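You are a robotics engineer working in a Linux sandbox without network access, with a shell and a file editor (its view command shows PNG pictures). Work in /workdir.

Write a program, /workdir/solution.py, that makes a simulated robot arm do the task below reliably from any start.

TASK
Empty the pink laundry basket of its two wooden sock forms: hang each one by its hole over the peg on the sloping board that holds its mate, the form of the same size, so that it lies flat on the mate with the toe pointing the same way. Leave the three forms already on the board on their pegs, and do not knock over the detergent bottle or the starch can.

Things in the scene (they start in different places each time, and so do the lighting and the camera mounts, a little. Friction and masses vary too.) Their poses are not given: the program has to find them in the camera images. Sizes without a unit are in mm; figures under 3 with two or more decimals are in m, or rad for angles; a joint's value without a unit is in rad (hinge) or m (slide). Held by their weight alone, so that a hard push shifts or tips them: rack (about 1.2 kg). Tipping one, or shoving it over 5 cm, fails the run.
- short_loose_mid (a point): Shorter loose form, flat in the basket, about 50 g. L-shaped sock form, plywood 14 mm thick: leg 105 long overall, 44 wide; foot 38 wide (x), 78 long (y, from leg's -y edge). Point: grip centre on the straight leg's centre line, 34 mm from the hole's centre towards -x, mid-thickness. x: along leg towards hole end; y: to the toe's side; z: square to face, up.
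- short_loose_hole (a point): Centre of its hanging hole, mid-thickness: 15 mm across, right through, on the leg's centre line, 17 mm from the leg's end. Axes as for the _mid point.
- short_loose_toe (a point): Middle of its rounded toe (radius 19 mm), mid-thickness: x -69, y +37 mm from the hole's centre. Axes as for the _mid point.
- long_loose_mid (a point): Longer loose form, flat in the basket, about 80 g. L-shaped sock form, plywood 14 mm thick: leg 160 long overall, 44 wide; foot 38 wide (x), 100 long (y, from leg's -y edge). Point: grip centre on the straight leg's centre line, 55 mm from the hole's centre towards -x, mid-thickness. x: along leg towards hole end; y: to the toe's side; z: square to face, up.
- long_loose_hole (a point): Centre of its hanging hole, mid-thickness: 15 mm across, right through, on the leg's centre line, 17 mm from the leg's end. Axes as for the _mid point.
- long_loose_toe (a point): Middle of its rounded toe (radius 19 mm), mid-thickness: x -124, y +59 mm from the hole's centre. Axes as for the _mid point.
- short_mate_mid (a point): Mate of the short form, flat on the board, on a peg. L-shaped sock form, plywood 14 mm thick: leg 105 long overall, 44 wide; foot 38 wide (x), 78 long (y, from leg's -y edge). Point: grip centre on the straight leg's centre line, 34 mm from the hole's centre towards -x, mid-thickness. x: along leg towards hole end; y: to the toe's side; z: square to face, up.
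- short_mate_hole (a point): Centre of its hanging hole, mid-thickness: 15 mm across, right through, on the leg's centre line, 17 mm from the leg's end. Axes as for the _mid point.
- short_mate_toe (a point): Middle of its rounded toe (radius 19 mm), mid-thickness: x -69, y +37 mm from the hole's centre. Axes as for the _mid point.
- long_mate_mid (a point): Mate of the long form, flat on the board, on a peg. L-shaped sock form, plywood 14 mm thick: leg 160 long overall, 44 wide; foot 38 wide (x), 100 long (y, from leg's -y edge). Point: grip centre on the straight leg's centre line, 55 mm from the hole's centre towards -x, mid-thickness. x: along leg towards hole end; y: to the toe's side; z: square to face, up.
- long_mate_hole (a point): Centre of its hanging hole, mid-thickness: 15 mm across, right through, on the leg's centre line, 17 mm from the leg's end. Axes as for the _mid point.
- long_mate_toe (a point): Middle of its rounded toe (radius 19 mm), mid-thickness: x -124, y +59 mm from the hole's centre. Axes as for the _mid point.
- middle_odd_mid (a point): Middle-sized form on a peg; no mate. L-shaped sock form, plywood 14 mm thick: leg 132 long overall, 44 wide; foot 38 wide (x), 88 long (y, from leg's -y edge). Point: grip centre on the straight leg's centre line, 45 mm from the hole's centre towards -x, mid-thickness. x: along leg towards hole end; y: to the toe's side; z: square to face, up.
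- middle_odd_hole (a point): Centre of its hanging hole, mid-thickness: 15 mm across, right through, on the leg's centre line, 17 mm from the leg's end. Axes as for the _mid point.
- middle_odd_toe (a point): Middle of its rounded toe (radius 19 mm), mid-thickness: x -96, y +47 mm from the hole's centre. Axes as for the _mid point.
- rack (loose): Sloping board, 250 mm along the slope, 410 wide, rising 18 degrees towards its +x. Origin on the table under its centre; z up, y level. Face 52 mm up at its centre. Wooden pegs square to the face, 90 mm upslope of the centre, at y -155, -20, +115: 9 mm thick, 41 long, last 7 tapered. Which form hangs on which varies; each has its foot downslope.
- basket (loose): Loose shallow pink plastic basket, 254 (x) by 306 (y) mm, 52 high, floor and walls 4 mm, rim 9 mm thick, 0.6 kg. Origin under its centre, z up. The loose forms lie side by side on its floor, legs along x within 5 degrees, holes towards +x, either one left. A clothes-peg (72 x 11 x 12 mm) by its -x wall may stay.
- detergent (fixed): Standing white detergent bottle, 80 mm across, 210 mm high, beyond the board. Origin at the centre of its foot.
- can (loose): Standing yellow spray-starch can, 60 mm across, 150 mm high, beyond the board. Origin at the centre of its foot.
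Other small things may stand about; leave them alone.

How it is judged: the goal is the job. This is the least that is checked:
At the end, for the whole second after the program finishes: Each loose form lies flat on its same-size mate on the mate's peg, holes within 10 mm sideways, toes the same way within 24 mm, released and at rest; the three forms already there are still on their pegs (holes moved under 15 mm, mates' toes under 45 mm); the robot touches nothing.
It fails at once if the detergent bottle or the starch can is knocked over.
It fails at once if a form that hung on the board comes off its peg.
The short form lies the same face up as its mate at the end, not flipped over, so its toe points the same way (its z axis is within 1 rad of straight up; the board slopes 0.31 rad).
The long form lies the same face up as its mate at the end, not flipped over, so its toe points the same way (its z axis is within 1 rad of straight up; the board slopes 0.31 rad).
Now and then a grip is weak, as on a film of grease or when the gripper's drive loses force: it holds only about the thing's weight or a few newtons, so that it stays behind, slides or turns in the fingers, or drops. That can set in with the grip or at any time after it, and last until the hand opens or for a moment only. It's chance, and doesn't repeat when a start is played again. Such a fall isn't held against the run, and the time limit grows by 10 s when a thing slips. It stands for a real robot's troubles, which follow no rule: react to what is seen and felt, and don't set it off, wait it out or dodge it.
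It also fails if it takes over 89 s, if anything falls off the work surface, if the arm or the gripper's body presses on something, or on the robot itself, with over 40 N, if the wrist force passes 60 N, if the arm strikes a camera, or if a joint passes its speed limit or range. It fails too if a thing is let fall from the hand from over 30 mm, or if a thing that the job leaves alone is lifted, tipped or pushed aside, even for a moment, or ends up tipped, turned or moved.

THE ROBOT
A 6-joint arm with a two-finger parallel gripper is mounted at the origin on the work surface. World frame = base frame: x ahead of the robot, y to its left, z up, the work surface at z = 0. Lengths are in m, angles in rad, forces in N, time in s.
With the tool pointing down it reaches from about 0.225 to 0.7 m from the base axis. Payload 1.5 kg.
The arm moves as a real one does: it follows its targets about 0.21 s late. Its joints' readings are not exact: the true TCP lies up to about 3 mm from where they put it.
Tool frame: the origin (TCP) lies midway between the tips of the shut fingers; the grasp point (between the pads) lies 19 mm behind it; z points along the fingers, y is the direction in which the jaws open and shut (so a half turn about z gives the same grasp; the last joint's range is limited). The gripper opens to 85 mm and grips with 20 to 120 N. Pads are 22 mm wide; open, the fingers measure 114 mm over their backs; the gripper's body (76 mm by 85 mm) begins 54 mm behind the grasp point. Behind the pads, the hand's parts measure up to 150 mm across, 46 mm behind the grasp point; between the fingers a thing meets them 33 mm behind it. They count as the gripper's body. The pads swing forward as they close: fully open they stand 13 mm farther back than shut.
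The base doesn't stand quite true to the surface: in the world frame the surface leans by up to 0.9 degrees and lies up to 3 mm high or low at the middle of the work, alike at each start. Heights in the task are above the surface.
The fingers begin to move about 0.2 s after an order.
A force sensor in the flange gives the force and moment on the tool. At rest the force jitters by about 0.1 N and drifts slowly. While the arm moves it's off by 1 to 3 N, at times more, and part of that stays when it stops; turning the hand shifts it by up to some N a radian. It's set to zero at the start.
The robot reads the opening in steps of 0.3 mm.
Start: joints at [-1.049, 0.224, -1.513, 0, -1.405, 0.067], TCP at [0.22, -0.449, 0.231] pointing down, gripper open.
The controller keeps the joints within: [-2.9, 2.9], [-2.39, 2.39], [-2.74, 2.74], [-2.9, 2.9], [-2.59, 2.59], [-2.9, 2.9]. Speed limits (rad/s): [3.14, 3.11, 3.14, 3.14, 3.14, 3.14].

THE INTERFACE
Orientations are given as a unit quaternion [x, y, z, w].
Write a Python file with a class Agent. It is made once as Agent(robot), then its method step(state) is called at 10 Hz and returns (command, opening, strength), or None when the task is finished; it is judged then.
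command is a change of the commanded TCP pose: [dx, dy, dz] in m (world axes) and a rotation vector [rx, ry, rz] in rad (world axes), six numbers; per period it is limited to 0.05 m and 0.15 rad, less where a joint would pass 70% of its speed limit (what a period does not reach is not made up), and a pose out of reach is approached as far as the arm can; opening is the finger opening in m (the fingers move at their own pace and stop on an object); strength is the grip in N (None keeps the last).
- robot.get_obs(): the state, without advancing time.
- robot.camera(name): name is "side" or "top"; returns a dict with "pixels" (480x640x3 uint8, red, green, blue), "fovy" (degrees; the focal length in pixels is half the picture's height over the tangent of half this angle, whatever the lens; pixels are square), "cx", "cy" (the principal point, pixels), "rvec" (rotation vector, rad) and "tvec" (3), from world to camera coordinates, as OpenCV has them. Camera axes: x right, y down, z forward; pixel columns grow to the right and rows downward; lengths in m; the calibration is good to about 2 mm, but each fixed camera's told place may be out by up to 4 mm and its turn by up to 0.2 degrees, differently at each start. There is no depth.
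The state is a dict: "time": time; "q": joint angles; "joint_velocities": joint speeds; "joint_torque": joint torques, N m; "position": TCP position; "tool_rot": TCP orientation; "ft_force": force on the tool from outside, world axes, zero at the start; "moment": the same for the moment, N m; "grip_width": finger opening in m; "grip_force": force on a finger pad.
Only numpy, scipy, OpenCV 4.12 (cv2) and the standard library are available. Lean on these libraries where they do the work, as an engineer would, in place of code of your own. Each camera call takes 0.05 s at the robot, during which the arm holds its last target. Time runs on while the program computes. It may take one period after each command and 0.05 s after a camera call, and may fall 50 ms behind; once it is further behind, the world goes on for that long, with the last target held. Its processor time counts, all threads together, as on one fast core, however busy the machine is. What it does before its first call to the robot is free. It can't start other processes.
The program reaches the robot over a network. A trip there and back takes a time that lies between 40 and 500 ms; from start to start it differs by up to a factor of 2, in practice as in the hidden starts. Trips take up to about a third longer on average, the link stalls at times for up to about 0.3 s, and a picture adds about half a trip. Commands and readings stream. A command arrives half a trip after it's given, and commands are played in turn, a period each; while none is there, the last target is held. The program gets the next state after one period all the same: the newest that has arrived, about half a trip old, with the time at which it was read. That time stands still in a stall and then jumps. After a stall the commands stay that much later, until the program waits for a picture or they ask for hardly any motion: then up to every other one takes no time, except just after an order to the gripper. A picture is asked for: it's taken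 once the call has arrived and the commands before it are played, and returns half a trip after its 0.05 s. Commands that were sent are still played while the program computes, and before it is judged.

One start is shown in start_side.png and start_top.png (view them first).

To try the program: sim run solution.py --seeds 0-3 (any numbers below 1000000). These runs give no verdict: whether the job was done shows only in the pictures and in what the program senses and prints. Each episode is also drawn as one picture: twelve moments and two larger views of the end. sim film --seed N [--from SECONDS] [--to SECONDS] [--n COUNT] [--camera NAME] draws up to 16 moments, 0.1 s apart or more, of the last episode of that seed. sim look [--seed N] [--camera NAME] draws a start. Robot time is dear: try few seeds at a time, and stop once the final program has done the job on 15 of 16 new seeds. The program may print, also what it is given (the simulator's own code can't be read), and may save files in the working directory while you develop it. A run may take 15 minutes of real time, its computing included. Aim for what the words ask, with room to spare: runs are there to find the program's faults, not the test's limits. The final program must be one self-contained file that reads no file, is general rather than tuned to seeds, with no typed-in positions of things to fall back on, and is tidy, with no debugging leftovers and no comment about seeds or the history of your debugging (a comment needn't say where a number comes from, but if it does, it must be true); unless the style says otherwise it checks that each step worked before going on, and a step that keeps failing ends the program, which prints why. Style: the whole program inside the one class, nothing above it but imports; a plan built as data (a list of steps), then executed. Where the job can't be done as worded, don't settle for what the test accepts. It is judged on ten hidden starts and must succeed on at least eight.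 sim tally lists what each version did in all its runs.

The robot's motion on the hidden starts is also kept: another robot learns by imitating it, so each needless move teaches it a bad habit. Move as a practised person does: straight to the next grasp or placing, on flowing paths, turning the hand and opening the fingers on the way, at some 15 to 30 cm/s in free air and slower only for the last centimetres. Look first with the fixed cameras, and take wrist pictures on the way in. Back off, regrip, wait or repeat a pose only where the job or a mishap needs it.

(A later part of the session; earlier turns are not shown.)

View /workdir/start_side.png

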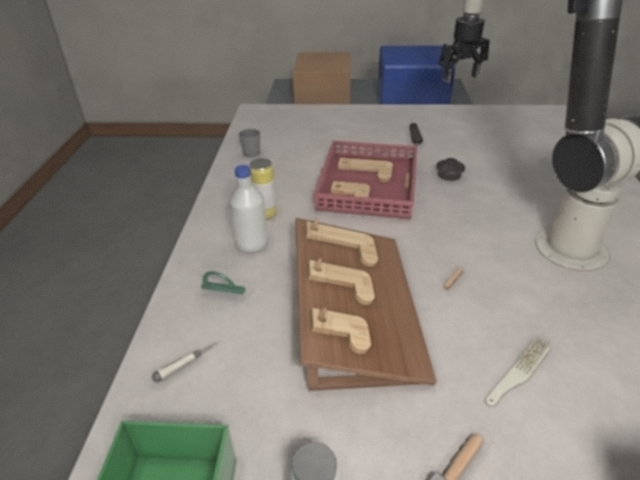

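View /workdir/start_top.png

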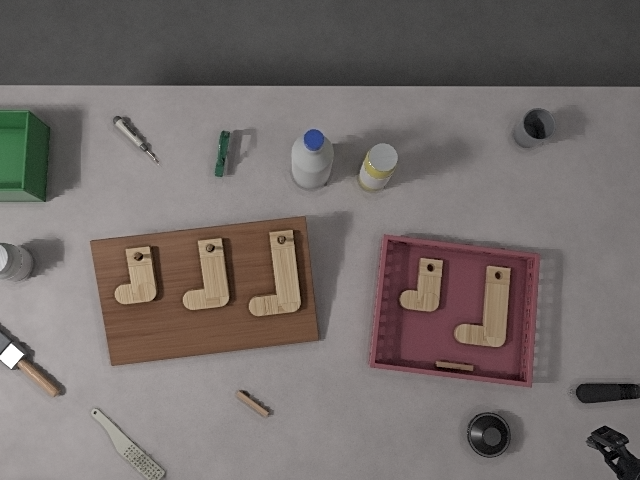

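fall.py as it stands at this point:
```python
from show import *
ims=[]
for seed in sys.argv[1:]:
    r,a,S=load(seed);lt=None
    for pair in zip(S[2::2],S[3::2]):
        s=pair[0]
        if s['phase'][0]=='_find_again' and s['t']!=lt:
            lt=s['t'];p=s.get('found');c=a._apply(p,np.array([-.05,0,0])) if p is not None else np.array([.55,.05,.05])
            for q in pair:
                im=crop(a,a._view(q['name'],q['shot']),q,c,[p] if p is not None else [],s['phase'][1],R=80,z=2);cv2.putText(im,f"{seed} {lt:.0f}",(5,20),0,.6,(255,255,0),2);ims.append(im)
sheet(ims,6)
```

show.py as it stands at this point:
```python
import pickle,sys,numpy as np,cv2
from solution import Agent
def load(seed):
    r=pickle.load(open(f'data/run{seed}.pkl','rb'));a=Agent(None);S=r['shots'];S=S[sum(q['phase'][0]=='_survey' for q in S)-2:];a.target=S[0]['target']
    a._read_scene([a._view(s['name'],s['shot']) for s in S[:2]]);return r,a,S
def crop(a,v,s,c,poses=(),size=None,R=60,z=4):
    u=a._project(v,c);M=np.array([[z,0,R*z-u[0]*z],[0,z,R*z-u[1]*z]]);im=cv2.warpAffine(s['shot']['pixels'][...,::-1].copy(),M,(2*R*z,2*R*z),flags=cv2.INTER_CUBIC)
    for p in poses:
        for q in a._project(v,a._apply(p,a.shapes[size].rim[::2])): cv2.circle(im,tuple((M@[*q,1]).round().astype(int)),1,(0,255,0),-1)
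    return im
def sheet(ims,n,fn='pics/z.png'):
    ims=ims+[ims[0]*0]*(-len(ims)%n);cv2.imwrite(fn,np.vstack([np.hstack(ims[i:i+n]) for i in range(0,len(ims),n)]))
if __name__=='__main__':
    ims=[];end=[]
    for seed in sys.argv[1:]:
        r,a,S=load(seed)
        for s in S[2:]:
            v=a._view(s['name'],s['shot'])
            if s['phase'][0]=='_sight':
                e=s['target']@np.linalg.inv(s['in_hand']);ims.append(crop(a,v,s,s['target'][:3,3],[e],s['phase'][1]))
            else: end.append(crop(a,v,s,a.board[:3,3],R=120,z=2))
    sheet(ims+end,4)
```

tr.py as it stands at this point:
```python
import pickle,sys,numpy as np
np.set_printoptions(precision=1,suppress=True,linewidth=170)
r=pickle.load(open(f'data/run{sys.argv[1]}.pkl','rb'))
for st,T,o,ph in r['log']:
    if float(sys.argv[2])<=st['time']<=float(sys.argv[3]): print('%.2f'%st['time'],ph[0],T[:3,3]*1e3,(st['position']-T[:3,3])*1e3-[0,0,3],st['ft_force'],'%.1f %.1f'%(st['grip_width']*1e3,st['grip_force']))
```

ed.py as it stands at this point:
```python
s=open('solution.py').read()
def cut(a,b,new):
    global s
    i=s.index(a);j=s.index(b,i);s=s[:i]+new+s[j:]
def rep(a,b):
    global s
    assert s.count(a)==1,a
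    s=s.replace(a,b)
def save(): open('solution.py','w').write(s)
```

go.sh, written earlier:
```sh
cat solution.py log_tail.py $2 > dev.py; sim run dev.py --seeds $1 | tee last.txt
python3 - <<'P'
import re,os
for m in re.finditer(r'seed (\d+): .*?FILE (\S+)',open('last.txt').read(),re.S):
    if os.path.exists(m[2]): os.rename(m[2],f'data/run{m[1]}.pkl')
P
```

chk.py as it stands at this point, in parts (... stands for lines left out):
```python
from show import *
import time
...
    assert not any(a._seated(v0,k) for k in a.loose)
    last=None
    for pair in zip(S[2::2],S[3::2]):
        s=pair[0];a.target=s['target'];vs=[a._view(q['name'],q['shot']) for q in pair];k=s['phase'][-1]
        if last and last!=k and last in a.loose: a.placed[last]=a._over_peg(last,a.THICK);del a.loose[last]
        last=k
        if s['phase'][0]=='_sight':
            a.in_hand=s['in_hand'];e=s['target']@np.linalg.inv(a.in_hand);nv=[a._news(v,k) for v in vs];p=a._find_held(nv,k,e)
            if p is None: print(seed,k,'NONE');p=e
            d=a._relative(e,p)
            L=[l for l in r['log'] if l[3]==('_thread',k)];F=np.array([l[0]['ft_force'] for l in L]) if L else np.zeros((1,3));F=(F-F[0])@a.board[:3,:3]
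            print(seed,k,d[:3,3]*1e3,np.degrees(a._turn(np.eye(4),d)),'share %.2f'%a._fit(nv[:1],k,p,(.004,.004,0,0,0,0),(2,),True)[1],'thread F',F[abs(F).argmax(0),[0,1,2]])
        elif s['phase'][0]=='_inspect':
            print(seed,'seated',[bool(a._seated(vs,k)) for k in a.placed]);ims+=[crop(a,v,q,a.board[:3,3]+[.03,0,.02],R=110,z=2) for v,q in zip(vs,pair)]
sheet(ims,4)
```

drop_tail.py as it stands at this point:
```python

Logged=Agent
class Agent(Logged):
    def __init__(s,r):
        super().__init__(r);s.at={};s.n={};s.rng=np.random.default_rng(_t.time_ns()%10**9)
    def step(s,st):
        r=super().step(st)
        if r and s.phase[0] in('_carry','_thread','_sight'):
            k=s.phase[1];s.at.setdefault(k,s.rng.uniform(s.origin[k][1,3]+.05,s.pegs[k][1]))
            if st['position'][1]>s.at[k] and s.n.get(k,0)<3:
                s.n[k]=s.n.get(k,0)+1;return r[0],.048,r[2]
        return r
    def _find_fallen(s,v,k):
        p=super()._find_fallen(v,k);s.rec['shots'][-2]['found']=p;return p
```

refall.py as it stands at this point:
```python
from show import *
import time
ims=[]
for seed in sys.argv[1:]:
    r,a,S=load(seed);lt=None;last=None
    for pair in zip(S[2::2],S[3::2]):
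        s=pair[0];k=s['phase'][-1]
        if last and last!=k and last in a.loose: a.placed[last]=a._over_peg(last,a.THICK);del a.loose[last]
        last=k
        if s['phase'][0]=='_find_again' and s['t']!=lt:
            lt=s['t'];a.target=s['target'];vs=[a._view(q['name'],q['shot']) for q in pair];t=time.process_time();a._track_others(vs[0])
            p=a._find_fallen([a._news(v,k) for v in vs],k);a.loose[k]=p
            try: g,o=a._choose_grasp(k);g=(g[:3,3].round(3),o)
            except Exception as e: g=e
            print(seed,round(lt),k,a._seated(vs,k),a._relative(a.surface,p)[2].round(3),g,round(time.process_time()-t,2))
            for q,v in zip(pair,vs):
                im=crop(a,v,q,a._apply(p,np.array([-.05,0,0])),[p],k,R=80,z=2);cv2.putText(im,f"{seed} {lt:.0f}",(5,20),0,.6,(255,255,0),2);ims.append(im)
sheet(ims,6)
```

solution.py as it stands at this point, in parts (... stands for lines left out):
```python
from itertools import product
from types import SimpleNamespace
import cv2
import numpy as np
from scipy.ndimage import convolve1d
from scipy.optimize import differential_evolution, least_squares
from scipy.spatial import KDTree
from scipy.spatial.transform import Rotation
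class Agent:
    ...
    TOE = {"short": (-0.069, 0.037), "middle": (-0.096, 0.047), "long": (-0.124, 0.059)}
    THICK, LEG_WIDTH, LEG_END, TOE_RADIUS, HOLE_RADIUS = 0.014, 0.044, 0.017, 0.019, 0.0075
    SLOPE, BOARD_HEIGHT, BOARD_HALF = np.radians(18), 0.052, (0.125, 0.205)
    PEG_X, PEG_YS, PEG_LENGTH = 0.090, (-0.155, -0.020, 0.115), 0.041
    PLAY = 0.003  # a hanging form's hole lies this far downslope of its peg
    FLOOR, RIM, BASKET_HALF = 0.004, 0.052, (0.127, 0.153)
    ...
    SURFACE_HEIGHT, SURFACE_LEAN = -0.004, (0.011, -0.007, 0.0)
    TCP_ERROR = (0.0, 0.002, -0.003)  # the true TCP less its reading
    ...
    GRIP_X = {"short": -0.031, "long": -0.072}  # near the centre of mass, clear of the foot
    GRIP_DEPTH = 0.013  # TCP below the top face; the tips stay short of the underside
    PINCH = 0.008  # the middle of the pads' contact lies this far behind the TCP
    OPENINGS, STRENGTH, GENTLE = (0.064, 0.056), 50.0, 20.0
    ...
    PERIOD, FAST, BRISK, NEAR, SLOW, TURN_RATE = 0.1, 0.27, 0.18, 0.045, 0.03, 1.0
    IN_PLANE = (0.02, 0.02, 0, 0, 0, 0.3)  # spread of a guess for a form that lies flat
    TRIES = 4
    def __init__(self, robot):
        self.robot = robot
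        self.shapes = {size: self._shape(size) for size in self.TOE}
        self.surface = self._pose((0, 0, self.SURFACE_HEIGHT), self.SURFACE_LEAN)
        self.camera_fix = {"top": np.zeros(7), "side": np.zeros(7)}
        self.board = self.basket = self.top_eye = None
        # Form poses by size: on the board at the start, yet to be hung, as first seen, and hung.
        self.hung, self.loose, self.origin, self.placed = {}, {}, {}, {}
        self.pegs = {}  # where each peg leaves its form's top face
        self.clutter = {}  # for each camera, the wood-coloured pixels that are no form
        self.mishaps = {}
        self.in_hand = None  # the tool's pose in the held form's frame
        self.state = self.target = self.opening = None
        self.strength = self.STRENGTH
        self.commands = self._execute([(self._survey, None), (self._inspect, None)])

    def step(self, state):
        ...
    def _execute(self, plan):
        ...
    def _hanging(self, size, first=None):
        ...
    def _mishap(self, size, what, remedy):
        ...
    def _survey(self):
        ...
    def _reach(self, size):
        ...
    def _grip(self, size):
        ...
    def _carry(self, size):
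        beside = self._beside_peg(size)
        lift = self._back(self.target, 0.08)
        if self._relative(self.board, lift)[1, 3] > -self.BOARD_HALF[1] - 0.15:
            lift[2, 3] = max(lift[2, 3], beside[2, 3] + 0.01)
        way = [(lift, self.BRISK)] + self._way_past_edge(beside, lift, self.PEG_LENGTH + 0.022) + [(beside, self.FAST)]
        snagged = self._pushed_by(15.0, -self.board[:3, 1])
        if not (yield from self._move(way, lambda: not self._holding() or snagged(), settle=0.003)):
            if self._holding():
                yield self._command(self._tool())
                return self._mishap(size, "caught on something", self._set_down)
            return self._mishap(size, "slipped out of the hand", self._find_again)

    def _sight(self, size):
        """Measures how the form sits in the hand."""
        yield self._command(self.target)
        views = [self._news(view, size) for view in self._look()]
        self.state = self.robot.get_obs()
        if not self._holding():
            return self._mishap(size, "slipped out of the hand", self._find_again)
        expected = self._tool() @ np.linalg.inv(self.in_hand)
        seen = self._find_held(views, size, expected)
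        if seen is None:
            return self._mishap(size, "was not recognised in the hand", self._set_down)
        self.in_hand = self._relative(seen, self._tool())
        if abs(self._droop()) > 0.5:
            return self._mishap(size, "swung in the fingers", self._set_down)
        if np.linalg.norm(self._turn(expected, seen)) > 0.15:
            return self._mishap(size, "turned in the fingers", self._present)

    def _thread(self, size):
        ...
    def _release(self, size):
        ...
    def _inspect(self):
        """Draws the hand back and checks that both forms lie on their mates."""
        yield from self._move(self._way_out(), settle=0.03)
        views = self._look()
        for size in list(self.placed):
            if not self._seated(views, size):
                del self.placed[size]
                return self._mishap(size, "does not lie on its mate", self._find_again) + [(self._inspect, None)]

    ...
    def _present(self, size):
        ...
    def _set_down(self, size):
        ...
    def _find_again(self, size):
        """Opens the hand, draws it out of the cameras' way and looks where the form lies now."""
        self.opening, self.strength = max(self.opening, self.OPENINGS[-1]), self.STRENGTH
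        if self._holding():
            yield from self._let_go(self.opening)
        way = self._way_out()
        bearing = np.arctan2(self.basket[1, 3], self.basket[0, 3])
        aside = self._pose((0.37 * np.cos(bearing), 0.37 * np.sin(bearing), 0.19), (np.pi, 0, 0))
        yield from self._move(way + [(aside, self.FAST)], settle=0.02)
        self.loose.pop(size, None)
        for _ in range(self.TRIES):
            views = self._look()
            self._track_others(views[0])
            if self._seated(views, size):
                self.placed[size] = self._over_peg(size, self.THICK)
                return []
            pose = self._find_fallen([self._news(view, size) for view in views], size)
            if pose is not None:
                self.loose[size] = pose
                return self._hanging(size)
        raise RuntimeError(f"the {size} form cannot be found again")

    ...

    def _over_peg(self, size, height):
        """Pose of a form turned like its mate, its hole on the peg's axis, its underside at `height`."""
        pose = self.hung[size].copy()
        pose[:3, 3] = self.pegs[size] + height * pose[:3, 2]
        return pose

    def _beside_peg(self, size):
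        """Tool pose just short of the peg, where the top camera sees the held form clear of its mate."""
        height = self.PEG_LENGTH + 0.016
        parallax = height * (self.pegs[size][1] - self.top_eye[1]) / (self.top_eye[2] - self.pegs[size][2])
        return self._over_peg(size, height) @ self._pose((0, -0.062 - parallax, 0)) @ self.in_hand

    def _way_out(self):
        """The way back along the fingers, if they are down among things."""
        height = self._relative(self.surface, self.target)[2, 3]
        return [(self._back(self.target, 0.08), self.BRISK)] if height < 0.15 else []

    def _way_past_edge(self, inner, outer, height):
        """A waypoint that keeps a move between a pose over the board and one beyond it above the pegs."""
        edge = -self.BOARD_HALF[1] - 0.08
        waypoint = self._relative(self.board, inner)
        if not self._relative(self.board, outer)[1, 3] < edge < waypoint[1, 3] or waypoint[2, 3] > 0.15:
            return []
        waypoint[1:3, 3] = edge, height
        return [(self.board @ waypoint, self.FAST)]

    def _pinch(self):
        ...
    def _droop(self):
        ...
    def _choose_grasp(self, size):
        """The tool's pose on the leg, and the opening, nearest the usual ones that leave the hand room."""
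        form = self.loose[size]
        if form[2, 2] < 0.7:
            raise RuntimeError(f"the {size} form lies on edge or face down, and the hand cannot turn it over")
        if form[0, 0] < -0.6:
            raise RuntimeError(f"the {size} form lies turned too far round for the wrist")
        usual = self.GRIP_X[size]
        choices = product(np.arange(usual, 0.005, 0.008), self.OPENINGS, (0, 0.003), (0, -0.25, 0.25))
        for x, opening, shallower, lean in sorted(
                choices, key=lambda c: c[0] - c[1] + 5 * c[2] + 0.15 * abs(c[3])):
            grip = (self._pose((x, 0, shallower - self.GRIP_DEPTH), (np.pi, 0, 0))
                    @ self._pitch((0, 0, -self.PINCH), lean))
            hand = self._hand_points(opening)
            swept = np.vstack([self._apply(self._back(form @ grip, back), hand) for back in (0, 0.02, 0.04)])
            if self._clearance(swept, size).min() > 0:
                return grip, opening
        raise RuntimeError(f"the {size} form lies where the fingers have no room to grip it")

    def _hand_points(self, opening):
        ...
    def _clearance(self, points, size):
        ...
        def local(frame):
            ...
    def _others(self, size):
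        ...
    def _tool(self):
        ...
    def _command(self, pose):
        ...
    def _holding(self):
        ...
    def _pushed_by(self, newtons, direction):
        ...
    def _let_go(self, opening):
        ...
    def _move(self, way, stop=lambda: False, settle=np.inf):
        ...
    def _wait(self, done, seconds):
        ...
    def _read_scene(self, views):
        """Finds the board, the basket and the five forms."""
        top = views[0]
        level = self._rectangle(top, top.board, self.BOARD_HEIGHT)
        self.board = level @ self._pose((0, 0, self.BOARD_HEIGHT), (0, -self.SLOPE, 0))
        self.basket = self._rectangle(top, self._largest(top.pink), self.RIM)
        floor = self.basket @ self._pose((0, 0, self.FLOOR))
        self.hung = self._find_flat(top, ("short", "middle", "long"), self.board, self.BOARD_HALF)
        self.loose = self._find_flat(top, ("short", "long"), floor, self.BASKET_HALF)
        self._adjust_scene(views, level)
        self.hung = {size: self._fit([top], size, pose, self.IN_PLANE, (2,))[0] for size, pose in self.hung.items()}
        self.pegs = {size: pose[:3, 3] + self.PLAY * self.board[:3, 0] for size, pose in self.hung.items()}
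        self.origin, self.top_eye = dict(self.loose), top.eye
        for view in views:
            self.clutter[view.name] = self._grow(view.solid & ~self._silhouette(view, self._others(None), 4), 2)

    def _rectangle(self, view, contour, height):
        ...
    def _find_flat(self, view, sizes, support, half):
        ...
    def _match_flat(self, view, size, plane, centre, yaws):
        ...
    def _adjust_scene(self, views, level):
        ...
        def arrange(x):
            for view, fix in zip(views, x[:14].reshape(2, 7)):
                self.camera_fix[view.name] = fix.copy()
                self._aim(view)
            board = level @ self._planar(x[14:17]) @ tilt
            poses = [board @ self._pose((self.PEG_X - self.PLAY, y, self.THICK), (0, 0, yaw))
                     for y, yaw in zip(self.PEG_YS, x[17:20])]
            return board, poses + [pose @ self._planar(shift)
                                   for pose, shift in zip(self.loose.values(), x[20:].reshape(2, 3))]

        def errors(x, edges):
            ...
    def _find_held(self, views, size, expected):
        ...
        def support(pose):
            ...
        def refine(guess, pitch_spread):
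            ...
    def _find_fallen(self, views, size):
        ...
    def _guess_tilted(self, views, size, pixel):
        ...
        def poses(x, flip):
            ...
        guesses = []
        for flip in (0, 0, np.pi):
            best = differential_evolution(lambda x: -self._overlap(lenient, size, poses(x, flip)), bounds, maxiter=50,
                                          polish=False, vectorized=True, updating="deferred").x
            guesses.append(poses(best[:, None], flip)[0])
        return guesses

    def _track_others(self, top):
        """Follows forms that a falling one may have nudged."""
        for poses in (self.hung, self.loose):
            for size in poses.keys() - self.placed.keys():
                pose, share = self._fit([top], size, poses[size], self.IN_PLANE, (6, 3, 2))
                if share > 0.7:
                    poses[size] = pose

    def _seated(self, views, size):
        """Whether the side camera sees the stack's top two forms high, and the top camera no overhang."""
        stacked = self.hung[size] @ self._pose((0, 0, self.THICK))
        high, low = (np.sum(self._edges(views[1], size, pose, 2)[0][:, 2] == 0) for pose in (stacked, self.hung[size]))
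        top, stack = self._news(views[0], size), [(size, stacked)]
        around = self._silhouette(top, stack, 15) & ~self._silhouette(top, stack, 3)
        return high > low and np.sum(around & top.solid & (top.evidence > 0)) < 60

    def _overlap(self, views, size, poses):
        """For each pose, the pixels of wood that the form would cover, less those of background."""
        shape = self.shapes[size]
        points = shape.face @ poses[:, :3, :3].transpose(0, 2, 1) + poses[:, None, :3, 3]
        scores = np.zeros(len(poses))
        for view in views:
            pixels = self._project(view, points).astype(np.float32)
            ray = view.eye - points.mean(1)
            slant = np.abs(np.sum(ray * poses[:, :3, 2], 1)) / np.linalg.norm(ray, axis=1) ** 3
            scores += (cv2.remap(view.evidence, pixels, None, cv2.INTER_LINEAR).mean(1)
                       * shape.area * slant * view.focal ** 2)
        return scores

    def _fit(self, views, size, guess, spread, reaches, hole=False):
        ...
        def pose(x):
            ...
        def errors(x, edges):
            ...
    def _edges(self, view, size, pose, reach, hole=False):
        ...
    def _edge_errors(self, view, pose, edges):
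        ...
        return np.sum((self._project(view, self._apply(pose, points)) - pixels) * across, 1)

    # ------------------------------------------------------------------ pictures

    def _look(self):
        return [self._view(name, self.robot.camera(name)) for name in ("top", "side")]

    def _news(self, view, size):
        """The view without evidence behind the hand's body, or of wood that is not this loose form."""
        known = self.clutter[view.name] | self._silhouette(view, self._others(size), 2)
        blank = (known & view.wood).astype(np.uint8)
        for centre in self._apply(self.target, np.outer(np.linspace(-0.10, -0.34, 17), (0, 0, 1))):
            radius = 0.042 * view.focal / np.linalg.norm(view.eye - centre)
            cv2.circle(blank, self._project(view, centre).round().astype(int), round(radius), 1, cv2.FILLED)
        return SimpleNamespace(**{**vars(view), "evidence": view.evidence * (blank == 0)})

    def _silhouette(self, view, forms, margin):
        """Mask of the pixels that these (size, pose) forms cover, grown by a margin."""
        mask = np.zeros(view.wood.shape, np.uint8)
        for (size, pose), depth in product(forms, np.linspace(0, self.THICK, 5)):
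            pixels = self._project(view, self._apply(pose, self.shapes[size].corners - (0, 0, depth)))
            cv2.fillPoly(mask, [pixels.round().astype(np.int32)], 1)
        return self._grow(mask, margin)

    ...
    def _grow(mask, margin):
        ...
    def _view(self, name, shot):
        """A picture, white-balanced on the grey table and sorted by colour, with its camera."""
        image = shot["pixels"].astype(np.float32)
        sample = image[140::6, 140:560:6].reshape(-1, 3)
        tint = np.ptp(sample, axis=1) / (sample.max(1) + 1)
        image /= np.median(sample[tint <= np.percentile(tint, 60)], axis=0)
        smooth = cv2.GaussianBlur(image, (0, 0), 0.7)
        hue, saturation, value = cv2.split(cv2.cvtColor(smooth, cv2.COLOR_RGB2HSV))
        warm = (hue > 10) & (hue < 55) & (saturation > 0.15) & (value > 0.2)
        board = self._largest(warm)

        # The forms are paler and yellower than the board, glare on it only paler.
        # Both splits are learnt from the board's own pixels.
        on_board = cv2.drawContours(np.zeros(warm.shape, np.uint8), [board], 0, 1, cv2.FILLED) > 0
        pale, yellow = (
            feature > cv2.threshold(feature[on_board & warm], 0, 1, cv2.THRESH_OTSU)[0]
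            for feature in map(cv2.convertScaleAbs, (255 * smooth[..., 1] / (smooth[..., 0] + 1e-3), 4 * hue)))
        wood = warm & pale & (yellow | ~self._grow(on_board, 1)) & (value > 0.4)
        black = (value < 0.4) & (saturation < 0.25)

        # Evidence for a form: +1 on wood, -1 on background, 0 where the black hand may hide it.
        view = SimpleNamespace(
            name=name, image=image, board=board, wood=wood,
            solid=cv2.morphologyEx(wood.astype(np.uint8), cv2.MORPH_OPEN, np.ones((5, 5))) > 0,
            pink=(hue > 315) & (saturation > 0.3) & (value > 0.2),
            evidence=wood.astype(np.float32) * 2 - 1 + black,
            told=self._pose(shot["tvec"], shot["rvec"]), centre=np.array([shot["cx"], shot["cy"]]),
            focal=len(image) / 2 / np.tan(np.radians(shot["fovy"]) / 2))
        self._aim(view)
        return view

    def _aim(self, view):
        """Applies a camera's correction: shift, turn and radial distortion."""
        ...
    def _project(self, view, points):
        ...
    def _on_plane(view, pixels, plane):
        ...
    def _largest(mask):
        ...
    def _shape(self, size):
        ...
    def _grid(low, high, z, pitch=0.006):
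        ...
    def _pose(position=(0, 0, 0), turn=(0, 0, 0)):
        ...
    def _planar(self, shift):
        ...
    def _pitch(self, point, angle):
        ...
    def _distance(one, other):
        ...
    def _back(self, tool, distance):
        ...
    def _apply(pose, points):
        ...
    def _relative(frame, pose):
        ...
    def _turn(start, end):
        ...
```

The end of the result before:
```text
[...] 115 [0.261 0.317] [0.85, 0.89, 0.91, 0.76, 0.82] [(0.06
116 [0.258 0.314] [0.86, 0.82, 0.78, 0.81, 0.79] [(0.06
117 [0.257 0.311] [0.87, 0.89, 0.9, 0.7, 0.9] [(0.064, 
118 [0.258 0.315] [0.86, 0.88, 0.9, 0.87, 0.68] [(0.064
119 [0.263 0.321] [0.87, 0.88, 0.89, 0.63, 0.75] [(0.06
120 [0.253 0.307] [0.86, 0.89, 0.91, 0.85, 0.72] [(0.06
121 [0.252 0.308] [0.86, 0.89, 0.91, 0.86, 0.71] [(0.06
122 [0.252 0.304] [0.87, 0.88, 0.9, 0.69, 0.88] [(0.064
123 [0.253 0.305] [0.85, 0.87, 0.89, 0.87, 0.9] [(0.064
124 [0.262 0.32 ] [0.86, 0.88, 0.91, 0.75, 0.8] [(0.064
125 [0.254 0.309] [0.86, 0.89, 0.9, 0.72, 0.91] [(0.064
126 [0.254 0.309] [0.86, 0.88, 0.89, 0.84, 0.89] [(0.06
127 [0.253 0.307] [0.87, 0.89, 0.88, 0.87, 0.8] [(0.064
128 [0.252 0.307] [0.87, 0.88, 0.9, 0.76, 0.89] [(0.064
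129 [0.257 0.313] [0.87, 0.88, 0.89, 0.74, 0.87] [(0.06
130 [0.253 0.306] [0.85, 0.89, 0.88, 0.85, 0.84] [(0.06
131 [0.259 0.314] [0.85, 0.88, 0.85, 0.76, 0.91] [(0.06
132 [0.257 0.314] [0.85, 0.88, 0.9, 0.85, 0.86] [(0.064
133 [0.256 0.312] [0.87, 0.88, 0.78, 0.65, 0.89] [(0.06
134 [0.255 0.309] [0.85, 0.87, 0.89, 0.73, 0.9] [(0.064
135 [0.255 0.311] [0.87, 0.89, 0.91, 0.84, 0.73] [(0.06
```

```bash
cd /workdir; cat > miss_tail.py <<'E'

Logged=Agent
class Agent(Logged):
    done=()
    def _thread(s,k):
        if k not in s.done:
            s.done+=(k,);s.in_hand=s._pose((0,.011,0))@s.in_hand;r=yield from super()._thread(k);s.in_hand=s._pose((0,-.011,0))@s.in_hand;return r
        return (yield from super()._thread(k))
    def _sight(s,k):
        r=yield from super()._sight(k);print('[droop %.2f]'%s._droop(),end=' ');return r
E
cat > swing_tail.py <<'E'

Logged=Agent
class Agent(Logged):
    done=()
    def _sight(s,k):
        if k not in s.done:
            s.done+=(k,);s.phase=('_fault',k);b=s.target;s.strength=20.
            P=lambda h:s._over_peg(k,h)@s._pose((0,-.013,0))@s.in_hand
            yield from s._move([(P(.05),.1),(P(.019),.02)],settle=.003)
            yield from s._move([(P(.06),.05),(b,.1)],settle=.003);s.strength=50.
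        r=yield from super()._sight(k);print('[droop %.2f]'%s._droop(),end=' ');return r
E
bash go.sh 15 miss_tail.py; bash go.sh 16 swing_tail.py; bash go.sh 17-19 drop_tail.py; python3 fall.py 17 18 19; cp pics/z.png pics/y.png; python3 show.py 15 16
```

View /workdir/pics/z.png

View /workdir/pics/y.png

```text
seed 15: ran (31.03 s, 0.21 s of it while the program computed)
  peaks (forces smoothed over 0.04 s; joint_speed as a share of its limit): {'wrist_N': 21.87, 'joint_speed': 0.39}
  printed:
    survey@0.0 reach@0.0 FILE /workdir/data/r78935435330.pkl
    grip@3.6 carry@4.2 sight@7.3 [droop -0.00] thread@7.9 Mishap: the short form did not go onto its peg.
    sight@11.1 [droop -0.00] thread@11.7 release@13.9 reach@14.4 grip@17.9 carry@18.4 sight@21.5 [droop -0.00] thread@22.1 Mishap: the long form did not go onto its peg.
    sight@25.2 [droop -0.00] thread@25.7 release@27.8 inspect@28.3 Done: both forms lie on their mates.
seed 15 drawn, picture: /workdir/pics/film_30_15.png
1 run
seed 16: ran (96.82 s, 1.58 s of it while the program computed)
  peaks (forces smoothed over 0.04 s; joint_speed as a share of its limit): {'wrist_N': 41.91, 'joint_speed': 0.29}
  printed:
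    survey@0.0 reach@0.0 FILE /workdir/data/r142267418809.pkl
    grip@3.5 carry@4.1 sight@13.2 [droop 0.13] thread@13.8 Mishap: the long form did not go onto its peg.
    sight@17.1 [droop 0.13] thread@17.7 release@19.7 reach@20.1 grip@23.6 carry@24.2 sight@32.2 Mishap: the short form turned in the fingers.
    [droop 0.30] sight@34.0 [droop 0.30] thread@34.6 Mishap: the short form did not go onto its peg.
    sight@37.7 Mishap: the short form was not recognised in the hand.
    [droop 0.30] set_down@38.3 find_again@43.0 reach@45.6 grip@48.4 carry@48.9 sight@51.1 [droop -0.00] thread@51.7 release@53.8 inspect@54.2 Mishap: the long form does not lie on its mate.
    find_again@55.1 inspect@57.5 Mishap: the short form does not lie on its mate.
    find_again@58.4 reach@59.3 grip@62.7 carry@63.2 sight@65.5 [droop -0.00] thread@66.1 release@68.1 inspect@68.5 Mishap: the short form does not lie on its mate.
    find_again@69.4 reach@71.8 grip@75.1 carry@75.7 sight@78.0 [droop -0.00] thread@78.6 release@80.6 inspect@81.0 Mishap: the short form does not lie on its mate.
    find_again@82.0 reach@84.5 grip@88.0 carry@88.6 sight@91.0 [droop -0.00] thread@91.6 release@93.6 inspect@94.1 Stopped: the short form does not lie on its mate, 4 times.
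seed 16 drawn, picture: /workdir/pics/film_31_16.png
1 run
seed 17: ran (41.58 s, 1.02 s of it while the program computed)
  peaks (forces smoothed over 0.04 s; joint_speed as a share of its limit): {'wrist_N': 26.33, 'joint_speed': 0.28}
  printed:
    survey@0.0 reach@0.0 FILE /workdir/data/r349107696972.pkl
    grip@3.3 carry@3.8 sight@7.0 Mishap: the long form slipped out of the hand.
    find_again@7.6 reach@10.0 grip@14.0 carry@14.5 sight@16.6 thread@17.2 release@19.3 reach@19.8 grip@23.5 carry@24.1 Mishap: the short form slipped out of the hand.
    find_again@26.5 reach@29.3 grip@32.1 carry@32.7 sight@35.6 thread@36.1 release@38.2 inspect@38.7 Done: both forms lie on their mates.
seed 18: ran (12.22 s, 0.93 s of it while the program computed)
  peaks (forces smoothed over 0.04 s; joint_speed as a share of its limit): {'wrist_N': 17.6, 'joint_speed': 0.23}
  printed:
    survey@0.0 reach@0.0 FILE /workdir/data/r349107470872.pkl
    grip@3.5 carry@4.0 Mishap: the short form slipped out of the hand.
    find_again@7.0 reach@9.8 Stopped: the short form lies where the fingers have no room to grip it.
seed 19: ran (53.74 s, 0.41 s of it while the program computed)
  peaks (forces smoothed over 0.04 s; joint_speed as a share of its limit): {'wrist_N': 32.83, 'joint_speed': 0.48}
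  printed:
    survey@0.0 reach@0.0 FILE /workdir/data/r349167958306.pkl
    grip@3.5 carry@4.0 sight@6.8 thread@7.3 Mishap: the short form slipped out of the hand.
    find_again@8.5 reach@10.8 grip@13.7 carry@14.3 sight@16.9 thread@17.5 release@19.5 reach@19.9 grip@23.0 carry@23.5 Mishap: the long form slipped out of the hand.
    find_again@24.2 reach@26.0 grip@28.8 carry@29.4 Mishap: the long form slipped out of the hand.
    find_again@31.4 reach@33.8 grip@36.8 carry@37.3 sight@39.7 thread@40.1 Mishap: the long form did not go onto its peg.
    sight@42.9 thread@43.3 Mishap: the long form did not go onto its peg.
    sight@46.3 thread@46.8 Mishap: the long form did not go onto its peg.
    sight@49.8 thread@50.3 Stopped: the long form did not go onto its peg, 4 times.
seed 17 drawn, picture: /workdir/pics/film_34_17.png
seed 18 drawn, picture: /workdir/pics/film_34_18.png
seed 19 drawn, picture: /workdir/pics/film_34_19.png
3 run
```

```text
read_image /workdir/pics/z.png failed: ret.returncode=1, ret.stderr=b'convert: the picture is 1920x5760 pixels; each side may be at most 4096\n'
```

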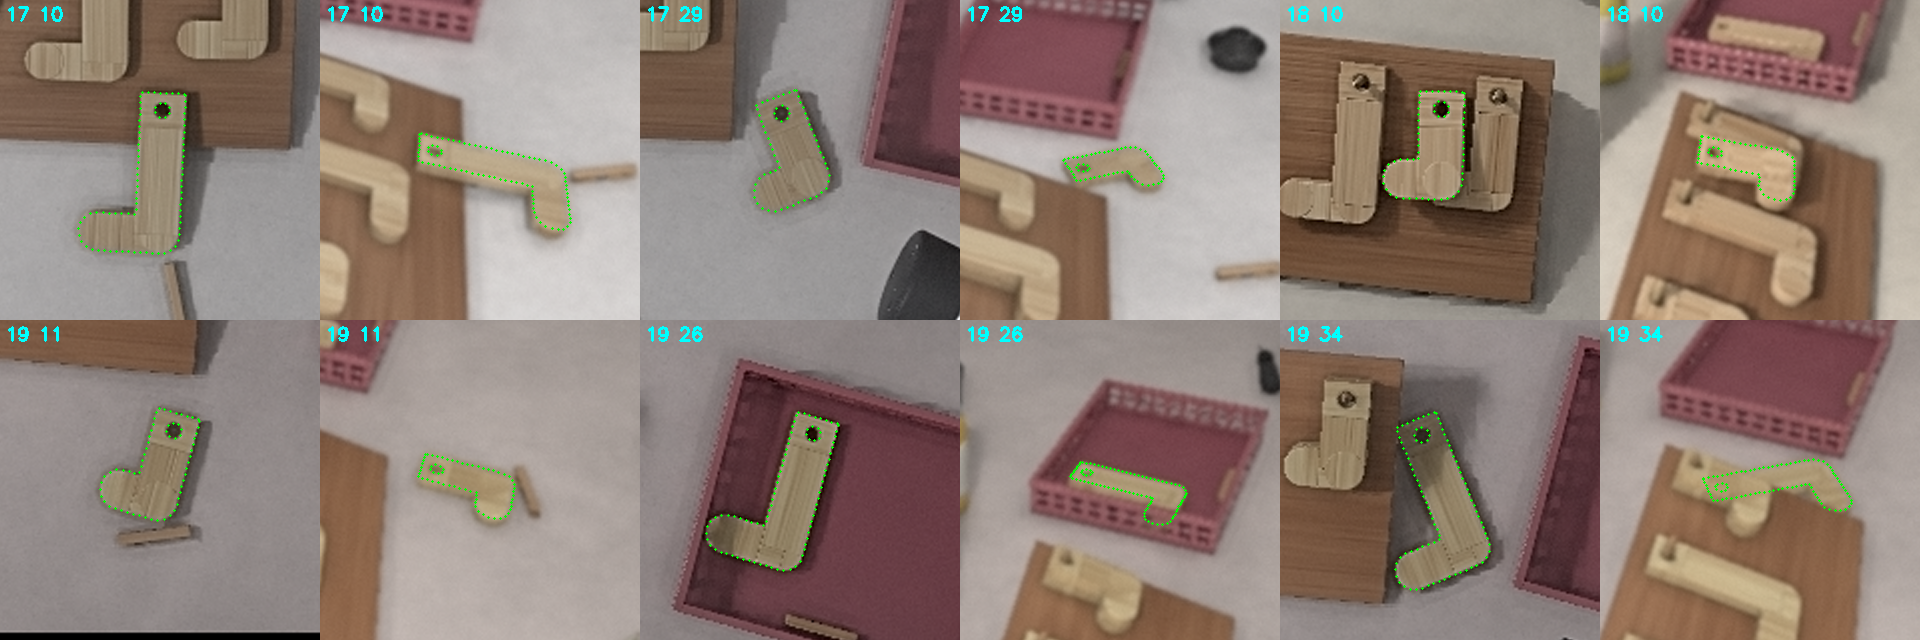

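```bash
cd /workdir; python3 - <<'E'
from show import *
np.set_printoptions(precision=1,suppress=True,linewidth=200)
for seed in (15,16,19):
    r,a,S=load(seed)
    for s in S[2::2][:10]:
        v=a._view('top',s['shot']);p,sh=a._fit([v],'middle',a.hung['middle'],a.IN_PLANE,(10,6,3,2));print(seed,round(s['t']),s['phase'],a._relative(a.hung['middle'],p)[:2,3]*1e3,round(sh,2))
    F=np.array([l[0]['ft_force'] for l in r['log']]);print([(round(r['log'][i][0]['time'],1),F[i].round().tolist()) for i in np.flatnonzero(np.linalg.norm(F[:,:2],axis=1)>9)[::3]])
r,a,S=load(18);a.loose['short']=f=S[-2]['found'];print(a._relative(a.board,f)[:3]*[100,100,100,1000])
for x in(-.031,-.015,0):
  for o in a.OPENINGS: print(x,o,a._clearance(a._apply(f@a._pose((x,0,-.013),(np.pi,0,0)),a._hand_points(o)),'short').min())
E
python3 tr.py 19 35.8 38.3
```

```text
15 7 ('_sight', 'short') [-0.1  0. ] 0.7
15 11 ('_sight', 'short') [5.4 2.1] 0.66
15 22 ('_sight', 'long') [4.5 1.6] 0.89
15 25 ('_sight', 'long') [4.5 1.7] 0.89
15 29 ('_inspect',) [4.6 1.7] 0.88
[(9.4, [-9.0, -2.0, 14.0]), (9.8, [-11.0, -3.0, 21.0])]
16 13 ('_sight', 'long') [6.  1.9] 0.88
16 17 ('_sight', 'long') [2.  1.8] 0.87
16 32 ('_sight', 'short') [6.7 3.9] 0.88
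16 34 ('_sight', 'short') [6.7 3.9] 0.89
16 38 ('_sight', 'short') [8.6 4.3] 0.88
16 46 ('_find_again', 'short') [8.6 4.2] 0.88
16 51 ('_sight', 'short') [8.7 4.3] 0.88
16 55 ('_inspect',) [9.2 4.6] 0.87
16 57 ('_find_again', 'long') [9.2 4.5] 0.87
16 58 ('_inspect',) [9.2 4.5] 0.87
[(30.1, [-9.0, 0.0, 42.0])]
19 7 ('_sight', 'short') [ 0. -0.] 0.88
19 11 ('_find_again', 'short') [ 0.1 -0.1] 0.88
19 17 ('_sight', 'short') [ 0. -0.] 0.88
19 26 ('_find_again', 'long') [ 0.1 -0.1] 0.88
19 34 ('_find_again', 'long') [ 0.1 -0.1] 0.88
19 40 ('_sight', 'long') [-5.  10.8] 0.88
19 43 ('_sight', 'long') [-3.8 11.3] 0.88
19 46 ('_sight', 'long') [-1.7 11.8] 0.88
19 50 ('_sight', 'long') [ 0.1 12.1] 0.89
[]
[[ 98.5  -8.2  15.   69.7]
 [  8.1  99.7   1.1 -99.8]
 [-15.1   0.2  98.9  16.7]]
-0.031 0.064 -0.004351859522458243
-0.031 0.056 -0.004345195733037474
-0.015 0.064 -0.006761455625979615
-0.015 0.056 -0.006754791836558832
0 0.064 -0.014585923959412016
0 0.056 -0.009013788183610108
35.87 _reach [503.5  -7.7  19.6] [ -7.4 -11.4  67.7] [-0.3  0.3  0.6] 63.8 0.0
35.96 _reach [503.6  -7.7  14.2] [-3.2 -7.5 58.9] [-0.4 -0.3  0.2] 63.8 0.0
36.06 _reach [503.6  -7.6   9.7] [ 1.4 -5.3 49.5] [-0.7  0.4 -0.3] 63.8 0.0
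36.17 _reach [503.6  -7.6   5.8] [ 3.8 -4.2 39.2] [-0.6 -0.2 -0.4] 63.8 0.0
36.26 _reach [503.6  -7.5   2.9] [ 2.3 -3.6 30.3] [-1.3  1.  -0. ] 63.8 0.0
36.36 _reach [503.7  -7.5   1.1] [ 1.1 -3.1 22.6] [-0.4  0.3 -1.1] 63.8 0.0
36.46 _reach [503.7  -7.5   0.5] [ 0.8 -2.8 16.6] [-1.   0.1 -0.2] 63.8 0.0
36.56 _reach [503.7  -7.5   0.4] [ 0.7 -2.6 11.5] [-1.3 -0.  -0.6] 63.8 0.0
36.66 _reach [503.7  -7.5   0.4] [ 0.5 -2.4  7.3] [-0.7 -0.2 -0.1] 63.8 0.0
36.76 _grip [503.7  -7.5   0.4] [ 0.3 -2.4  4.2] [-1.1 -0.2  0.1] 63.8 0.0
36.87 _grip [503.7  -7.5   0.4] [ 0.2 -2.3  2.1] [-0.9 -0.2 -0.3] 63.8 0.0
36.95 _grip [503.7  -7.5   0.4] [ 0.2 -2.3  1.3] [-1.4 -0.3  0.1] 63.8 0.0
37.07 _grip [503.7  -7.5   0.4] [ 0.2 -2.3  0.9] [-1.3 -0.5  0.1] 63.8 0.0
37.16 _grip [503.7  -7.5   0.4] [ 0.2 -2.3  0.8] [-1.2 -0.4 -0.1] 52.0 0.0
37.26 _carry [503.6  -7.5   2.7] [ 0.7 -2.2 -1.2] [-1.1  0.1 21.3] 42.7 53.6
37.36 _carry [503.6  -7.6   9.4] [ 0.7 -2.2 -8. ] [-1.1  0.6 21.7] 42.7 53.7
37.47 _carry [503.6  -7.7  20.7] [  0.8  -2.1 -19.2] [-1.1  0.5 21.3] 42.7 53.7
37.56 _carry [503.5  -7.8  36.4] [  0.9  -2.  -35. ] [-1.3  0.4 21.7] 42.7 53.7
37.66 _carry [503.4  -7.9  54.4] [  0.7  -1.9 -52.7] [-0.5 -0.2 -1.7] 42.7 51.3
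37.76 _carry [503.3  -8.   72.4] [ -2.1  -1.8 -66.6] [-1.1 -0.1 -2.2] 42.7 51.3
37.85 _carry [503.3  -7.7  90.1] [ -4.1  -2.1 -74.6] [-0.7 -0.  -3. ] 42.7 51.3
37.96 _carry [503.8  -3.7 105.1] [ -2.7  -6.  -71.7] [-1.4 -0.4 -1.2] 42.7 51.3
38.06 _carry [505.2   7.1 115.1] [ -4.  -16.7 -64.9] [-0.2  1.  -8.7] 42.7 51.9
38.16 _carry [507.5  24.6 120.2] [ -6.8 -34.1 -53.4] [-0.9 -0.2 -1.2] 42.7 52.8
38.26 _carry [510.7  48.4 120.8] [ -8.3 -56.8 -36. ] [-1.8 -0.3 -1.8] 42.7 52.8
```

```bash
cd /workdir; python3 - <<'E'
from ed import *
rep("        self.pegs = {}  # where each peg leaves its form's top face\n","")
cut("        self.pegs = {size","        self.origin, self.top_eye","")
cut("        pose = self.hung[size].copy()","    def _beside_peg","        return self._pose(self.board[:3, :3] @ (self.PLAY, 0, height)) @ self.hung[size]\n\n")
rep("        parallax = height * (self.pegs[size][1] - self.top_eye[1]) / (self.top_eye[2] - self.pegs[size][2])\n","        ray = self.top_eye - self.hung[size][:3, 3]\n")
rep("(0, -0.062 - parallax, 0)","(0, height * ray[1] / ray[2] - 0.062, 0)")
rep('''"""Measures how the form sits in the hand."""''','''"""Measures where the mate is now and how the form sits in the hand."""''')
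rep("        views = [self._news(view, size) for view in self._look()]\n","        views = self._look()\n")
rep("        seen = self._find_held(views, size, expected)\n","""        self.hung[size] = self._follow(views[0], size, self.hung[size], (0.01, 0.01, 0, 0, 0, 0.005), 0.12)
        seen = self._find_held([self._news(view, size) for view in views], size, expected)
""")
cut("    def _track_others","    def _overlap",'''    def _follow(self, top, size, pose, spread, least_share):
        """A resting form's pose brought up to date, in case it or its support was nudged."""
        moved, share = self._fit([top], size, pose, spread, (7, 4, 2))
        return moved if share > least_share else pose

    def _seated(self, views, size):
        """Whether the side camera sees the stack's top two forms high, and the top camera no overhang."""
        top, side = views
        high, low = (self._follow(top, size, self.hung[size] @ self._pose((0, 0, rise)), self.IN_PLANE, 0.12)
                     for rise in (self.THICK, 0))
        high_edges, low_edges = (np.sum(self._edges(side, size, pose, 2)[0][:, 2] == 0) for pose in (high, low))
        around = self._silhouette(top, [(size, high)], 10) & ~self._silhouette(top, [(size, high)], 4)
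        return high_edges > low_edges and np.sum(around & top.solid & (self._news(top, size).evidence > 0)) < 50

''')
rep("            self._track_others(views[0])\n","""            for poses in (self.hung, self.loose):
                for other in poses.keys() - self.placed.keys():
                    poses[other] = self._follow(views[0], other, poses[other], self.IN_PLANE, 0.6)
""")
cut("    def _news","    def _silhouette",'''    def _news(self, view, size):
        """The view without the evidence of wood that things other than this loose form explain."""
        known = self.clutter[view.name] | self._silhouette(view, self._others(size), 2)
        return SimpleNamespace(**{**vars(view), "evidence": view.evidence * ~(known & view.wood)})

''')
rep('''        self._aim(view)
        return view
''','''        self._aim(view)
        for centre in self._apply(self.target, np.outer(np.linspace(-0.10, -0.34, 17), (0, 0, 1))):
            radius = 0.042 * view.focal / np.linalg.norm(view.eye - centre)
            cv2.circle(view.evidence, self._project(view, centre).round().astype(int), round(radius), 0, cv2.FILLED)
        return view
''')
rep("0 where the black hand may hide it.","0 where the hand or wrist may hide it.")
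rep("(0, 0.003), (0, -0.25","(0, 0.003, 0.005), (0, -0.25")
cut("        lift = self._back(self.target, 0.08)","        snagged =",'''        way = self._way_from_under_board(size)
        lift = self._back(way[-1][0] if way else self.target, 0.08)
        if self._relative(self.board, lift)[1, 3] > -self.BOARD_HALF[1] - 0.15:
            lift[2, 3] = max(lift[2, 3], beside[2, 3] + 0.02)
        way += [(lift, self.BRISK)] + self._way_past_edge(beside, lift, self.PEG_LENGTH + 0.022) + [(beside, self.FAST)]
''')
rep('''    def _way_past_edge''','''    def _way_from_under_board(self, size):
        """The way that draws a gripped form clear of the board's raised side edge, if it fell there."""
        x, y, z = self._apply(self._relative(self.board, self.loose[size]), self.shapes[size].rim).T
        overlap = y[(np.abs(x) < self.BOARD_HALF[0]) & (z < -0.005)].max(initial=-np.inf) + self.BOARD_HALF[1] + 0.012
        if overlap < 0:
            return []
        return [(self._pose((0, 0, 0.003) - overlap * self.board[:3, 1]) @ self.target, self.NEAR)]

    def _way_past_edge''')
save()
E
sed -i 's/s.pegs\[k\]\[1\]/s.hung[k][1,3]/' drop_tail.py; sed -i 's/;a._track_others(vs\[0\])//' refall.py
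python3 - <<'E'
s=open('chk.py').read()
s=s.replace("nv=[a._news","h=a.hung[k];a.hung[k]=a._follow(vs[0],k,h,(.01,.01,0,0,0,.005),.12);nv=[a._news").replace("print(seed,k,d[:3,3]","print(seed,k,'mate',a._relative(h,a.hung[k])[:2,3]*1e3,'%.1f'%np.degrees(a._turn(h,a.hung[k])[2]),d[:3,3]")
s=s.replace("for k in a.placed]);","for k in a.placed],[[int(np.sum(a._edges(vs[1],k,a._follow(vs[0],k,a.hung[k]@a._pose((0,0,z)),a.IN_PLANE,.12),2)[0][:,2]==0)) for z in(.014,0)] for k in a.TOE]);")
open('chk.py','w').write(s)
E
python3 chk.py 0 1 2 3 4 5 6 7 8 14 15 16 17 19; python3 refall.py 3 5 10 11 12 13 14 17 18 19
```

```text
0 short mate [0.1 0.1] -0.0 [-0.1  4.4 -0.1] [ 0.  0. -0.] share 0.26 thread F [ 0.7 -4.   1.8]
0 long mate [-0.4  0.9] 0.0 [ 0.1  4.9 -0.6] [-0.   0.  -0.1] share 0.36 thread F [1.7 1.9 1.4]
0 seated [True, True] [[46, 20], [7, 41], [104, 59]]
1 short mate [ 1.3 -0. ] -0.0 [ 3.3  9.6 -0.9] [ 0. -0.  0.] share 0.29 thread F [-1.   1.2 -1.4]
1 long mate [0.6 0. ] 0.0 [ 2.5  6.9 -0.4] [ 0.  0. -0.] share 0.30 thread F [-1.5 -5.   2.4]
1 seated [True, True] [[59, 27], [22, 87], [90, 24]]
2 short mate [0.2 0. ] 0.0 [-1.2  5.6 -0.2] [ 0. -0. -0.] share 0.32 thread F [-0.8  0.9 -1.4]
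2 long mate [0.4 0. ] -0.1 [ 0.3  5.5 -2.1] [-0.   0.  -0.1] share 0.41 thread F [ 4.   2.1 17.1]
2 seated [True, True] [[71, 38], [33, 93], [97, 51]]
3 long mate [-0.1  0. ] -0.0 [ 1.1  1.  -0.5] [-0.   0.  -0.7] share 0.41 thread F [-1.1 -1.1 -1.4]
3 short mate [ 0.4 -0.1] 0.0 [0.9 0.6 4. ] [ 0. -0.  0.] share 0.37 thread F [ 1.8 -1.  -1.5]
3 seated [True, True] [[69, 26], [24, 58], [28, 17]]
4 short mate [0.1 0. ] -0.0 [ 0.7  0.2 -0.5] [ 0. -0. -0.] share 0.29 thread F [-1.1  1.1 -1. ]
4 long mate [-0.  0.] -0.0 [ 0.2 -0.  -0.3] [ 0.   0.  -0.2] share 0.40 thread F [1.9 1.7 1.4]
4 seated [True, True] [[43, 20], [34, 94], [103, 54]]
5 short mate [0.2 0. ] 0.0 [0.4 6.6 0. ] [ 0. -0. -0.] share 0.30 thread F [1.  0.9 1.5]
5 long mate [ 0.8 -0. ] 0.0 [-0.3  6.5 -0.1] [-0.   0.  -0.1] share 0.41 thread F [0.7 1.  1.4]
5 seated [True, True] [[43, 8], [9, 45], [97, 42]]
6 short mate [0.1 0. ] 0.0 [-0.2  6.   0. ] [-0.  0.  0.] share 0.31 thread F [ 1.  -1.   0.7]
6 long mate [ 0.1 -0. ] 0.0 [ 0.2  4.6 -1.1] [-0. -0. -0.] share 0.36 thread F [-0.9 -1.5 -1. ]
6 seated [True, True] [[72, 42], [29, 90], [95, 60]]
7 short mate [ 0.1 -0.1] 0.0 [-3.1  7.7  0.1] [0. 0. 0.] share 0.33 thread F [-1.  -1.3 -0.9]
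7 long mate [-0.4 -0. ] -0.1 [-1.1  7.7 -2.4] [ 0. -0.  0.] share 0.37 thread F [-1.1  1.4  1. ]
7 seated [True, True] [[73, 42], [30, 91], [97, 56]]
8 short mate [0.1 0. ] 0.0 [ 0.6  3.1 -0.3] [ 0. -0. -0.] share 0.33 thread F [-1.1  1.6 -1.3]
8 long mate [-0.3 -0.1] -0.1 [1.2 2.6 0.3] [ 0.  -0.  -2.8] share 0.36 thread F [0.9 1.  0.9]
8 seated [True, True] [[70, 39], [28, 91], [89, 57]]
14 long mate [11.4 -0. ] -0.0 [ 1.9 10.4 -2.3] [-0.   0.  -0.1] share 0.38 thread F [-1.3 -1.1  1. ]
14 short mate [ 0.4 -0. ] 0.0 [ 0.9 10.5  0. ] [-0.  0.  0.] share 0.31 thread F [-1.5  1.4  1.3]
14 short mate [0.1 0.1] 0.0 [ 3.1 11.   0.2] [0. 0. 0.] share 0.33 thread F [-1.5  1.4  1.3]
14 seated [True, True] [[68, 24], [30, 91], [74, 42]]
15 short mate [0.8 0. ] -0.0 [-1.8  5.2  0. ] [-0.  0.  0.] share 0.31 thread F [ 6.4 -3.8 23.3]
15 short mate [4.5 1.7] 0.0 [ 0.1  0.1 -0.2] [-0.  0. -0.] share 0.31 thread F [ 6.4 -3.8 23.3]
15 long mate [4.4 1.3] 0.1 [-2.2  4.3  0. ] [-0.   0.  -0.1] share 0.42 thread F [-3.1 -2.9  9.9]
15 long mate [-0.1  0. ] 0.0 [0.7 0.8 4.4] [ 0.  -4.  -0.1] share 0.44 thread F [-3.1 -2.9  9.9]
15 seated [True, True] [[46, 22], [9, 44], [97, 28]]
16 long mate [6.6 2.1] 0.1 [1.1 0.3 8.2] [ 0.  -7.5 -0.1] share 0.37 thread F [ 2.6 -2.1  6.5]
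16 long mate [-3.  -0.1] -0.0 [-1.4  0.3 -2.5] [ 0.   0.  -0.1] share 0.38 thread F [ 2.6 -2.1  6.5]
16 short mate [14.3  4.2] 0.5 [-3.1  0.4  6.1] [  0.  -16.9  -0.1] share 0.13 thread F [-2.4 -1.8 15.8]
16 short mate [0. 0.] 0.0 [-0.4  0.2  0.1] [-0. -0.  0.] share 0.13 thread F [-2.4 -1.8 15.8]
16 short NONE
16 short mate [0. 0.] 0.0 [-0. -0. -0.] [0. 0. 0.] share 0.11 thread F [-2.4 -1.8 15.8]
16 short mate [6.  0.6] 0.9 [1.3 0.5 0.1] [ 0. -0. -0.] share 0.31 thread F [-2.4 -1.8 15.8]
16 seated [True, False] [[15, 64], [24, 81], [45, 30]]
16 seated [True, False] [[15, 60], [25, 82], [47, 44]]
16 short mate [1.8 0.2] 0.4 [ 0.5  0.9 -0.3] [ 0. -0. -0.] share 0.30 thread F [-2.4 -1.8 15.8]
16 seated [True, False] [[15, 61], [24, 81], [42, 28]]
16 short mate [0.6 0.1] 0.2 [ 0.9  0.8 -0.9] [ 0.  0. -0.] share 0.32 thread F [-2.4 -1.8 15.8]
16 seated [True, False] [[14, 64], [26, 83], [53, 51]]
16 short mate [0.1 0.1] 0.1 [ 1.2  0.9 -0.8] [-0.  0. -0.] share 0.31 thread F [-2.4 -1.8 15.8]
16 seated [True, False] [[15, 63], [25, 82], [46, 28]]
17 long mate [-0.1  0. ] -0.0 [-11.8   6.2  33.6] [ -0.  -25.5   0. ] share 0.30 thread F [-1.1 -1.1  1.5]
17 long mate [ 0.1 -0. ] -0.0 [-0.7  6.6  0.1] [-0.   0.   0.1] share 0.43 thread F [-1.1 -1.1  1.5]
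17 short mate [-0.1 -0. ] 0.0 [-3.9  6.5 -0.3] [-0.  0. -0.] share 0.33 thread F [ 1.4 -1.2 -0.8]
17 seated [True, True] [[74, 42], [8, 27], [74, 54]]
19 short mate [-0.  0.] -0.0 [-0.9  6.1 -0.5] [0. 0. 0.] share 0.27 thread F [ 2.3 -2.6  1.5]
19 short mate [ 0.1 -0.1] -0.0 [1.7 5.4 0.3] [ 0.  -7.5 -0. ] share 0.25 thread F [ 2.3 -2.6  1.5]
19 long mate [-8.6 11.8] -1.1 [-2.9  4.9 -1.9] [-0.   0.  -0.1] share 0.40 thread F [-3.  -2.8 18.3]
19 long mate [1.2 0.4] -0.1 [ 0.1  1.1 -2.2] [-0.  -0.  -0.1] share 0.40 thread F [-3.  -2.8 18.3]
19 long mate [2.3 0.4] 0.0 [ 0.2 -0.1  8.6] [-0. -7.  0.] share 0.36 thread F [-3.  -2.8 18.3]
19 long mate [2.1 0.4] 0.1 [ 1.4 -0.1  7.3] [-0.  -5.5  0. ] share 0.38 thread F [-3.  -2.8 18.3]
3 17 short False [0.    0.    1.    0.018] (array([-0.031,  0.   , -0.013]), 0.064) 0.27
5 18 long False [-0.     0.     1.     0.018] (array([-0.072,  0.   , -0.013]), 0.064) 0.3
5 25 long False [-0.    -0.     1.     0.018] (array([-0.072,  0.   , -0.013]), 0.064) 0.1
10 10 long False [ 0.  0. -1.  0.] the long form lies on edge or face down, and the hand cannot turn it over 0.28
11 9 short False [0.    0.    1.    0.014] (array([-0.031,  0.   , -0.013]), 0.064) 0.27
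11 22 short False [-0.     0.     1.     0.018] (array([-0.031,  0.   , -0.013]), 0.064) 0.08
11 28 short False [-0.     0.     1.     0.018] (array([-0.031,  0.   , -0.013]), 0.064) 0.08
11 34 short False [ 0.    -0.     1.     0.018] (array([-0.031,  0.   , -0.013]), 0.064) 0.07
11 40 short False [-0.    -0.     1.     0.018] (array([-0.031,  0.   , -0.013]), 0.064) 0.07
12 7 long False [-0.     0.     1.     0.018] (array([-0.072,  0.   , -0.013]), 0.064) 0.31
13 10 short False [ 0.  0. -1.  0.] the short form lies on edge or face down, and the hand cannot turn it over 0.26
14 7 long False [-0.    -0.     1.     0.018] (array([-0.072,  0.   , -0.013]), 0.064) 0.29
14 15 long False [-0.021 -0.017  1.     0.063] (array([-0.072,  0.   , -0.013]), 0.064) 0.68
14 35 short False [-0.     0.     1.     0.014] (array([-0.031,  0.   , -0.013]), 0.064) 0.09
17 10 long False [ 0.174 -0.009  0.985  0.041] (array([-0.072,  0.   , -0.013]), 0.064) 1.01
17 29 short False [ 0.    -0.     1.     0.014] (array([-0.031,  0.   , -0.013]), 0.064) 0.08
18 10 short False [ 0.172 -0.015  0.985  0.09 ] (array([-0.031,  0.   , -0.008]), 0.064) 0.79
19 11 short False [ 0.    -0.     1.     0.014] (array([-0.031,  0.   , -0.013]), 0.064) 0.25
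19 26 long False [ 0.    -0.     1.     0.018] (array([-0.072,  0.   , -0.013]), 0.064) 0.11
19 34 long False [-0.    -0.     1.     0.014] (array([-0.072,  0.   , -0.013]), 0.064) 0.11
```

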